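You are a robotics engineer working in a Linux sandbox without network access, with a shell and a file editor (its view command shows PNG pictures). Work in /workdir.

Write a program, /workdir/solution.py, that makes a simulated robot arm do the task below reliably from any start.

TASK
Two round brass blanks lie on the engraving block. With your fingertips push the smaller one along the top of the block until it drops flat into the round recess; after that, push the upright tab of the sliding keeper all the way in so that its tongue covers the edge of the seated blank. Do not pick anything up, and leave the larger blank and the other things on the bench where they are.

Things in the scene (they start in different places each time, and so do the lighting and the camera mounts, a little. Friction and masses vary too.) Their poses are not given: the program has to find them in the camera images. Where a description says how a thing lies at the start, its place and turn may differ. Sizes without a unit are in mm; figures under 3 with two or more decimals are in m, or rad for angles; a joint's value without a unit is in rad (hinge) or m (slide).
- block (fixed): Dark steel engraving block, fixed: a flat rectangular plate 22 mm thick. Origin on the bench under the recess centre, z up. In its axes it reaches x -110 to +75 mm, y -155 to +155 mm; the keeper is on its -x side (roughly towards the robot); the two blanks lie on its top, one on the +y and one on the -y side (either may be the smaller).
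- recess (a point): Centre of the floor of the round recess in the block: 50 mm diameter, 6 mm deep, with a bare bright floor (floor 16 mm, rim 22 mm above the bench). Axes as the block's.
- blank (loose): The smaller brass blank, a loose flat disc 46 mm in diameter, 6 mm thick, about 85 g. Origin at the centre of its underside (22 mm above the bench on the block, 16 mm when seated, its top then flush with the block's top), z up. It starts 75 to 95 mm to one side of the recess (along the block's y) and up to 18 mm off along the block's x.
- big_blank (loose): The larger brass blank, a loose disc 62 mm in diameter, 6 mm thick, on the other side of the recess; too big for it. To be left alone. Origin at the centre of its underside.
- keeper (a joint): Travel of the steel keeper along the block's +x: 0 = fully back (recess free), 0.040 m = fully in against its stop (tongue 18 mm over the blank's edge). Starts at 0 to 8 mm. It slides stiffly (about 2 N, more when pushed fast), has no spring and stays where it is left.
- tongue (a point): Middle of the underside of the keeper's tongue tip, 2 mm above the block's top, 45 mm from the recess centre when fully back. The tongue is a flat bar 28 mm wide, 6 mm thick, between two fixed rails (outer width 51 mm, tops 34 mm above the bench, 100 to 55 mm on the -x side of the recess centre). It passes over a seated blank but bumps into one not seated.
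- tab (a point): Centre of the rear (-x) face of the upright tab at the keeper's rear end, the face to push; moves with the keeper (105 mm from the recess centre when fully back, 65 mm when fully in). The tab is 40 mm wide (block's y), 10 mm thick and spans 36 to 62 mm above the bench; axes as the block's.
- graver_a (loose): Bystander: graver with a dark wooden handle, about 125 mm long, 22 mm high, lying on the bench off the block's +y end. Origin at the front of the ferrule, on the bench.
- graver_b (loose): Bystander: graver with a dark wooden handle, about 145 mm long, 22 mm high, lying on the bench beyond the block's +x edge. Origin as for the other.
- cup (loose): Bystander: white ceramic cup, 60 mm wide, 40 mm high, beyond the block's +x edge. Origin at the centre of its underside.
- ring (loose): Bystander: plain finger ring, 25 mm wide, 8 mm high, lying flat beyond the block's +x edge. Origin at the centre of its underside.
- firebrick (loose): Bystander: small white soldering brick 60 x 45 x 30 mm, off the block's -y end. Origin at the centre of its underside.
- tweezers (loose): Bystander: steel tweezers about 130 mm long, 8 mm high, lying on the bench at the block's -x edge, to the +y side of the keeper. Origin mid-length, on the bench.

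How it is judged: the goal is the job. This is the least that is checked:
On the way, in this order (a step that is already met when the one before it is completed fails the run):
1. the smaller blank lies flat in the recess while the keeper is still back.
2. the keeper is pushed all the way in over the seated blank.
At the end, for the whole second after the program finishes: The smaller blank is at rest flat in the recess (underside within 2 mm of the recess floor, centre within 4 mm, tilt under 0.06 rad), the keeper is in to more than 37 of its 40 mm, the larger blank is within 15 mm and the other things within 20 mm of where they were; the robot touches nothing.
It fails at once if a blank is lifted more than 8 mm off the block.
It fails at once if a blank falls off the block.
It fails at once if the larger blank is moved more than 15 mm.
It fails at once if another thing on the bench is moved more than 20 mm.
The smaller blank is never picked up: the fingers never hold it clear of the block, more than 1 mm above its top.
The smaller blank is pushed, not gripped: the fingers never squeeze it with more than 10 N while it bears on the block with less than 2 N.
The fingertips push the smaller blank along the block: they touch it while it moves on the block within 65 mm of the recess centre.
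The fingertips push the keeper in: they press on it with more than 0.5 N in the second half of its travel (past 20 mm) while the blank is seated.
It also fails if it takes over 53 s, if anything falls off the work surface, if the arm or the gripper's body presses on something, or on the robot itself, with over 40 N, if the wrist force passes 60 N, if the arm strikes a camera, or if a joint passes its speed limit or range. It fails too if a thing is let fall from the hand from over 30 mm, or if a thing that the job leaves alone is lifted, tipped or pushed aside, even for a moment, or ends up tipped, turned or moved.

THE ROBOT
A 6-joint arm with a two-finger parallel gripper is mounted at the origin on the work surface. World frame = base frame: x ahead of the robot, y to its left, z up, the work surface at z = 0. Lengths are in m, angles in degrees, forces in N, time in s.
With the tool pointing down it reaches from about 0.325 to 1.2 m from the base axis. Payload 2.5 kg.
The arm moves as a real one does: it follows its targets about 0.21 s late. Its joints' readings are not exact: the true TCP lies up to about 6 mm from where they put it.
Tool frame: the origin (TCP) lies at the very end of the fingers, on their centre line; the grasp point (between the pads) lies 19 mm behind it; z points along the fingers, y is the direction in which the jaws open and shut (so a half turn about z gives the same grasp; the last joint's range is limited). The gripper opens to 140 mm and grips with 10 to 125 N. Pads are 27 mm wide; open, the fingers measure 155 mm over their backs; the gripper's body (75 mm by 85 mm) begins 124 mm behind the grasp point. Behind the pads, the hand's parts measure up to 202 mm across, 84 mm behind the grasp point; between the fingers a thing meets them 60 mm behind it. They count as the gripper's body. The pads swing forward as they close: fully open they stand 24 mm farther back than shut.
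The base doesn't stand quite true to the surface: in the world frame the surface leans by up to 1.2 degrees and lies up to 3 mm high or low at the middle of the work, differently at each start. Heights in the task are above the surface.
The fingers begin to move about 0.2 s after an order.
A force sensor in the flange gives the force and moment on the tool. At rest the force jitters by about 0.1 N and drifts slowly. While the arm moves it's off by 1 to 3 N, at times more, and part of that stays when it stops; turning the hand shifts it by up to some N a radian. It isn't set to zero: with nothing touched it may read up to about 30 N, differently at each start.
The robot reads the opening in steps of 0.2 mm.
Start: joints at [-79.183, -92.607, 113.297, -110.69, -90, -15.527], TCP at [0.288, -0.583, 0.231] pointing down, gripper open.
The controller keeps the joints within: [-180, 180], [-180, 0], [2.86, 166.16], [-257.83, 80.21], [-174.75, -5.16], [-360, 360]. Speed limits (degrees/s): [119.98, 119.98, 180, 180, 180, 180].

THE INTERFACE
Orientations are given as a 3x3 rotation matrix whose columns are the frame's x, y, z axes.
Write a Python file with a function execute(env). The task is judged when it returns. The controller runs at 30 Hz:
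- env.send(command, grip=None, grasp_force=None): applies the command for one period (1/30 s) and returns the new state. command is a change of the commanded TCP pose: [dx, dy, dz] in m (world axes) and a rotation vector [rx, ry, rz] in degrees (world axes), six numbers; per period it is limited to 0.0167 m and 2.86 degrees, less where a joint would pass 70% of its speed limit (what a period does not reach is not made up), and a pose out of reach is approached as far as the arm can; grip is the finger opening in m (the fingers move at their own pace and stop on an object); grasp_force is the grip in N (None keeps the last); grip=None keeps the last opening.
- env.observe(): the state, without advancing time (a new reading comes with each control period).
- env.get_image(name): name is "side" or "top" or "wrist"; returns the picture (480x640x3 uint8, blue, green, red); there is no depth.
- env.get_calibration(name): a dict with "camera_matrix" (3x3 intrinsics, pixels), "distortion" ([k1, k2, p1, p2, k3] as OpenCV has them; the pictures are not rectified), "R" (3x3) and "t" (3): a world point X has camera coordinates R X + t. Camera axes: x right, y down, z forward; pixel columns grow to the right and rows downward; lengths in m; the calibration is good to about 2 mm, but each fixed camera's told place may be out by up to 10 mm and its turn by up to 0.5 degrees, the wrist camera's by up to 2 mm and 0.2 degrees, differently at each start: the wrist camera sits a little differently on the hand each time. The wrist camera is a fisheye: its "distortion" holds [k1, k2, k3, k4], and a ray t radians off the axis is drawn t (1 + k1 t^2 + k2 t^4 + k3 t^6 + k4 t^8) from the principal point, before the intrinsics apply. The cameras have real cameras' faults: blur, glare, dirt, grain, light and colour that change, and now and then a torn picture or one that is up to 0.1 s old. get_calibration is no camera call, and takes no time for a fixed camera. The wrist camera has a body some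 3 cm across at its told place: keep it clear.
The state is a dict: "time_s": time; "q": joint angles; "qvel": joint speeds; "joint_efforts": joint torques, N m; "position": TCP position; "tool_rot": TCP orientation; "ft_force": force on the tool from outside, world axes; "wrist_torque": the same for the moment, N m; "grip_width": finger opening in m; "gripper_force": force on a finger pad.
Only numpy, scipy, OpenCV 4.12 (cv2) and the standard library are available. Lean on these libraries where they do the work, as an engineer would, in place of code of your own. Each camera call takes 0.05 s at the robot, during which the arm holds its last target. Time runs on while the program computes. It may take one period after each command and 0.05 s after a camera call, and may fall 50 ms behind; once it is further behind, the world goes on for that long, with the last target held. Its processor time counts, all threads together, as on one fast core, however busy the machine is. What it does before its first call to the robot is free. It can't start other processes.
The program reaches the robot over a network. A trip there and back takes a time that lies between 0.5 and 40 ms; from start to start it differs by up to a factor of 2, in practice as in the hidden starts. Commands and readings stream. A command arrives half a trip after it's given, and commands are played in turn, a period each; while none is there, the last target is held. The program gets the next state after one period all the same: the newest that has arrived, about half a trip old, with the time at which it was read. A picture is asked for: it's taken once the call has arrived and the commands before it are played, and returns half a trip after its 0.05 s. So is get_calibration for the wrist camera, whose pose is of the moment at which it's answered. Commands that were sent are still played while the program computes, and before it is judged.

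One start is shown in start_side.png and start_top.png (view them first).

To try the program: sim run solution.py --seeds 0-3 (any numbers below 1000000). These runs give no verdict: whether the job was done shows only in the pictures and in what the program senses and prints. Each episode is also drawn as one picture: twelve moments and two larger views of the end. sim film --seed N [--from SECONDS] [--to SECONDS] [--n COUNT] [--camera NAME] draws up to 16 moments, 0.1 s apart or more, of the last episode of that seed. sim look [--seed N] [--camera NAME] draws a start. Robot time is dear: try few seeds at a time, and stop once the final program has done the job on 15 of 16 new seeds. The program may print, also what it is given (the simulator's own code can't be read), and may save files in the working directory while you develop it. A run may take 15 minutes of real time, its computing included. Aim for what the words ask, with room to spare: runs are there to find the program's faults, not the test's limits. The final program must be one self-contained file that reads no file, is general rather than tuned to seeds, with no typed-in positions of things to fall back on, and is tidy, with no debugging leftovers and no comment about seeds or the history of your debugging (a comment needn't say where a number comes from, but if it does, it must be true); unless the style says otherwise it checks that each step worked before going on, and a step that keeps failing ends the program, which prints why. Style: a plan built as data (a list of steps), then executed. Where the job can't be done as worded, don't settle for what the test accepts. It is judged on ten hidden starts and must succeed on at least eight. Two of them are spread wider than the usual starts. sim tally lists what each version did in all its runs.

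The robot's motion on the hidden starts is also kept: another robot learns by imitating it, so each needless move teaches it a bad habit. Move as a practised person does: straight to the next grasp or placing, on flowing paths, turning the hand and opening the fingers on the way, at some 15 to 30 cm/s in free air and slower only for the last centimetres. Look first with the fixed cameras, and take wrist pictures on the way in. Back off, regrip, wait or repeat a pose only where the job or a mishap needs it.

View /workdir/start_side.png

View /workdir/start_top.png

```bash
cd /workdir; ls -la; sim --help; sim run --help; sim film --help; sim look --help; python -V; nproc
```

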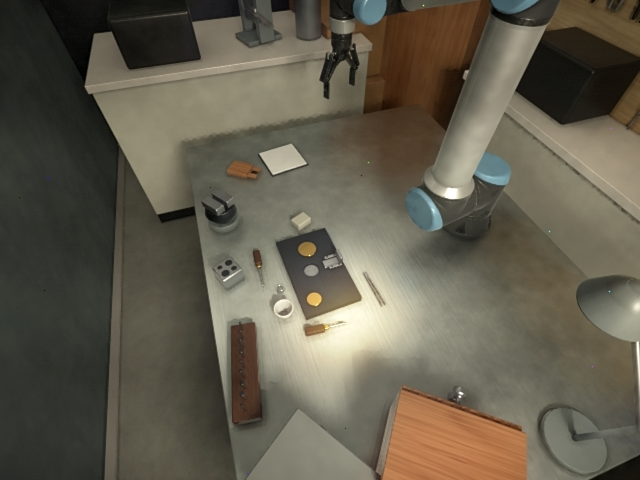

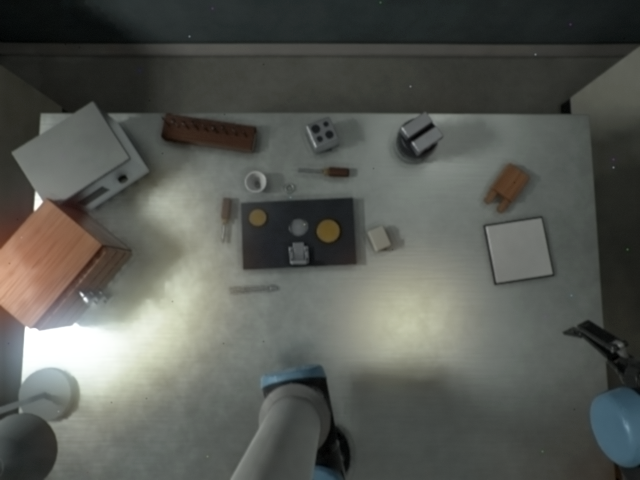

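```text
total 652
drwxr-xr-x  3 agent agent   4096 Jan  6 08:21 .
drwxr-xr-x 23 root  root    4096 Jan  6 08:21 ..
drwxr-xr-x  2 agent agent   4096 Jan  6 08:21 pics
-rw-r--r--  1 agent agent 357045 Jan  1  1970 start_side.png
-rw-r--r--  1 agent agent 293592 Jan  1  1970 start_top.png
usage: sim [-h] {run,look,film,tally} ...

positional arguments:
  {run,look,film,tally}

options:
  -h, --help            show this help message and exit
usage: sim run [-h] [--seeds SEEDS] [--film] program

positional arguments:
  program

options:
  -h, --help     show this help message and exit
  --seeds SEEDS
  --film
usage: sim film [-h] [--seed SEED] [--from START] [--to STOP] [--n N]
                [--camera CAMERA]

options:
  -h, --help       show this help message and exit
  --seed SEED
  --from START
  --to STOP
  --n N
  --camera CAMERA
usage: sim look [-h] [--seed SEED] [--camera CAMERA]

options:
  -h, --help       show this help message and exit
  --seed SEED
  --camera CAMERA
Python 3.13.15
4
```

```bash
cd /workdir; for s in 0 1 2 3 4 5; do sim look --seed $s --camera top; done; sim look --seed 0 --camera wrist; sim look --seed 0; ls pics; sim tally; python -c "import cv2,scipy,numpy;print(cv2.__version__,scipy.__version__,numpy.__version__)"; python -c "import matplotlib"
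```

```text
picture: /workdir/pics/look_1.png
picture: /workdir/pics/look_2.png
picture: /workdir/pics/look_3.png
picture: /workdir/pics/look_4.png
picture: /workdir/pics/look_5.png
picture: /workdir/pics/look_6.png
picture: /workdir/pics/look_7.png
picture: /workdir/pics/look_8.png
look_1.png
look_2.png
look_3.png
look_4.png
look_5.png
look_6.png
look_7.png
look_8.png
no runs yet
4.12.0 1.16.1 2.3.5
Traceback (most recent call last):
  File "<string>", line 1, in <module>
    import matplotlib
ModuleNotFoundError: No module named 'matplotlib'
```

```bash
cd /workdir; python -c "
import cv2,numpy as np
im=[cv2.imread(f'pics/look_{i}.png') for i in range(1,9)]
print([i.shape for i in im])
cv2.imwrite('m.png',np.vstack([np.hstack(im[0:3]),np.hstack(im[3:6])]))"
```

View /workdir/m.png

View /workdir/pics/look_7.png

```text
[(480, 640, 3), (480, 640, 3), (480, 640, 3), (480, 640, 3), (480, 640, 3), (480, 640, 3), (480, 640, 3), (480, 640, 3)]
```

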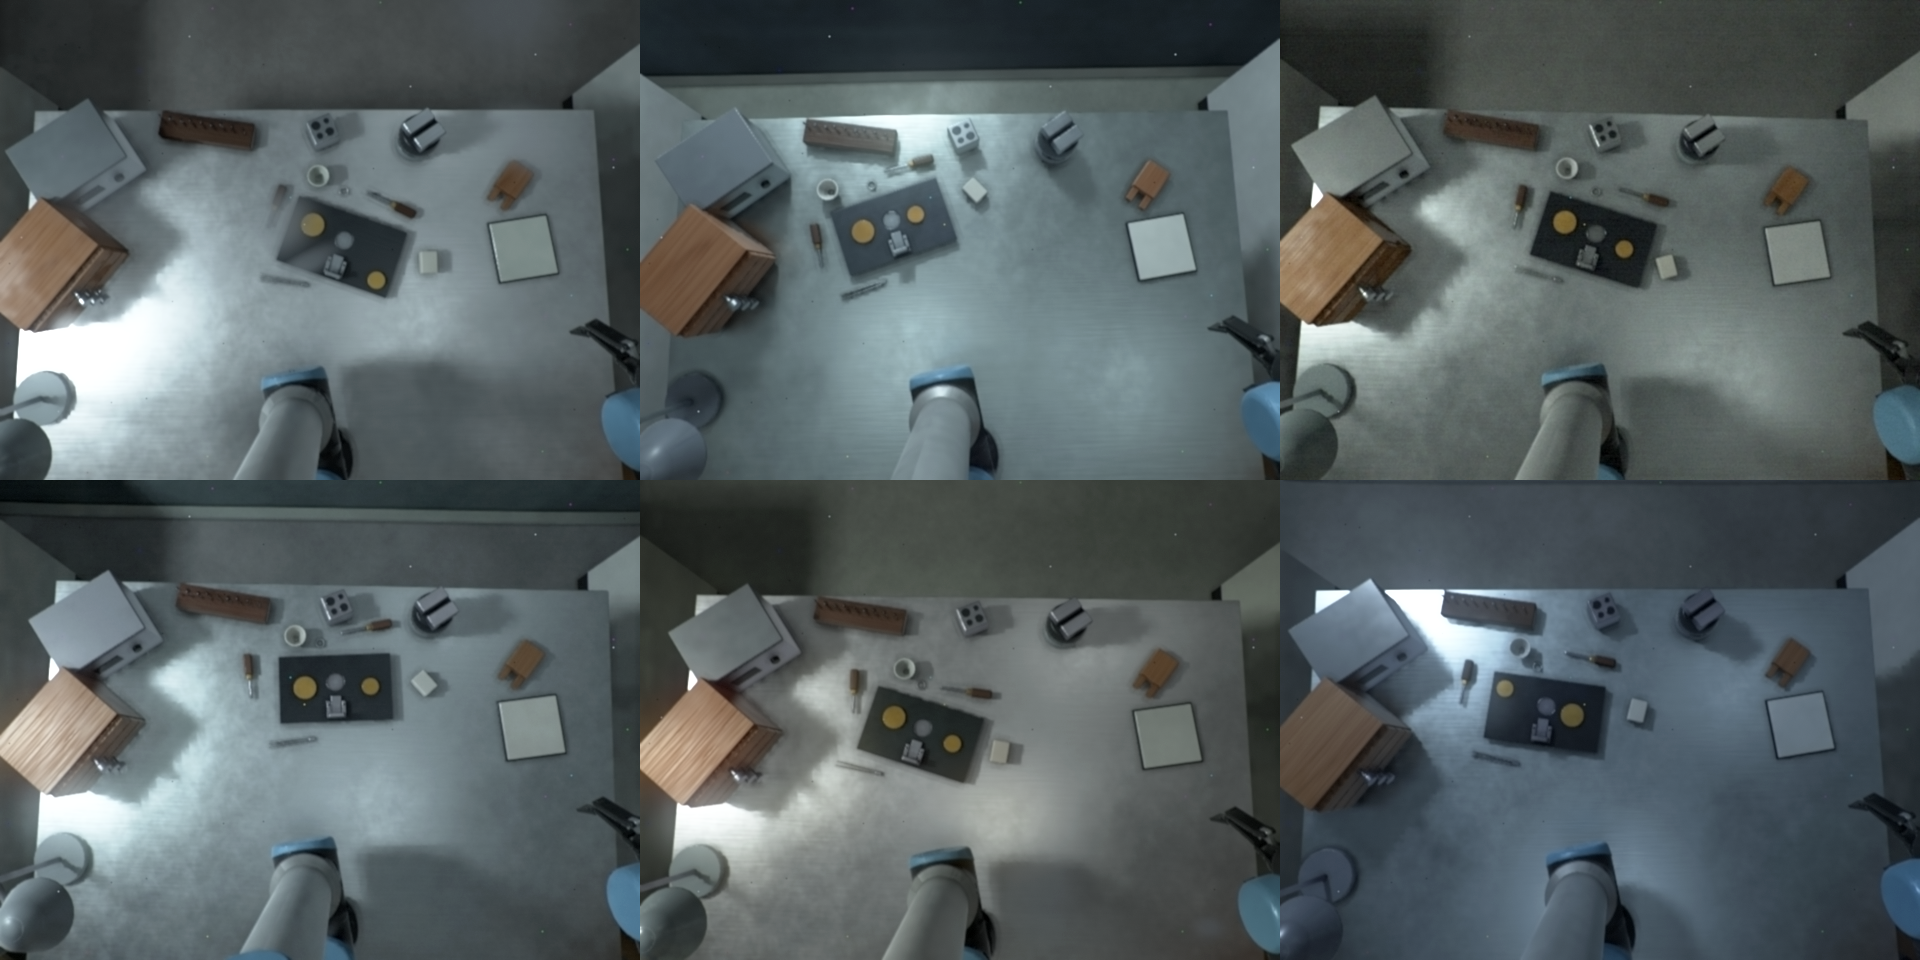

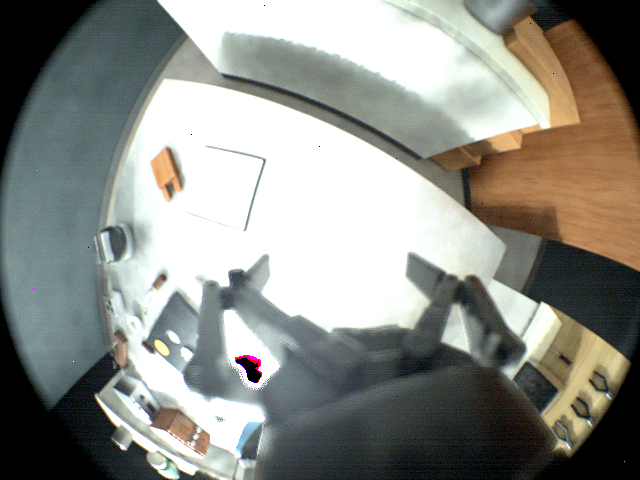

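```bash
cd /workdir; mkdir -p looks data; for s in $(seq 0 59); do p=$(sim look --seed $s --camera top | awk '{print $2}'); cp $p looks/top_$s.png; done; python -c "
import cv2,numpy as np
im=[cv2.resize(cv2.imread(f'looks/top_{i}.png')[140:320,190:450],None,fx=1.2,fy=1.2) for i in range(60)]
for k in range(2):
  cv2.imwrite(f'm{k}.png',np.vstack([np.hstack(im[30*k+6*r:30*k+6*r+6]) for r in range(5)]))"
cat > probe.py <<'E'
import numpy as np, cv2, pickle
def execute(env):
    s=env.observe(); print(s)
    d={}
    for n in ['top','side','wrist']:
        c=env.get_calibration(n); print(n,c); d[n]=(env.get_image(n),c)
    d['s']=s
    pickle.dump(d,open('data/p0.pkl','wb'))
E
sim run probe.py --seeds 0
```

View /workdir/m0.png

View /workdir/m1.png

```text
seed 0: ran (1.59 s)
  peaks (forces smoothed over 0.04 s; joint_speed as a share of its limit): {'wrist_N': 0.05, 'joint_speed': 0.0}
  printed:
    {'time_s': 0.0, 'q': array([ -79.1831423 ,  -92.60736798,  113.29740263, -110.68958003,
            -90.0002582 ,  -15.52815182]), 'qvel': array([ 8.60347711e-02, -5.73769699e-02, -1.99044692e-01, -6.04110699e-02,
           -2.02782556e-01,  2.20577771e-05]), 'joint_efforts': array([-4.10581432e-01, -3.95573271e+01, -4.49381228e+01, -4.32250679e+00,
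           -1.74230247e-02,  7.92274680e-03]), 'position': array([ 0.2884418 , -0.58250241,  0.2312072 ]), 'tool_rot': array([[ 4.43775302e-01, -8.96138093e-01, -5.91542409e-06],
           [-8.96138093e-01, -4.43775302e-01,  6.94790786e-06],
           [-8.85140401e-06,  2.21772696e-06, -1.00000000e+00]]), 'ft_force': array([  6.62970966,  12.20620602, -20.41119643]), 'wrist_torque': array([ 0.3866268 , -0.03565745,  0.10534224]), 'gripper_force': 0.0, 'grip_width': 0.14012}
    top {'camera_matrix': array([[438.34666667,   0.        , 319.5       ],
           [  0.        , 438.34666667, 239.5       ],
           [  0.        ,   0.        ,   1.        ]]), 'distortion': array([-0.05,  0.06,  0.  ,  0.  ,  0.  ]), 'R': array([[-0.01018767, -0.99990411, -0.00938004],
           [-0.99465244,  0.01109741, -0.10268094],
           [ 0.10277519,  0.0082838 , -0.99467012]]), 't': array([-0.00421714,  0.57959966,  1.14567555])}
    side {'camera_matrix': array([[349.34666667,   0.        , 323.38      ],
           [  0.        , 349.34666667, 243.48666667],
           [  0.        ,   0.        ,   1.        ]]), 'distortion': array([0., 0., 0., 0., 0.]), 'R': array([[-0.96738673,  0.25241294,  0.02122768],
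           [ 0.18509906,  0.76162923, -0.62101469],
           [-0.17291977, -0.59683215, -0.78351142]]), 't': array([ 0.55571386, -0.06286907,  1.27886641])}
    wrist {'camera_matrix': array([[213. ,   0. , 319.5],
           [  0. , 213.1, 239.5],
           [  0. ,   0. ,   1. ]]), 'distortion': array([-0.0129, -0.0052,  0.    ,  0.    ]), 'R': array([[-0.89651471, -0.44301213, -0.00127552],
           [-0.43446002,  0.87863763,  0.1980919 ],
           [-0.08663639,  0.17814647, -0.98018262]]), 't': array([0.02166956, 0.61054847, 0.58872514])}
1 run
```

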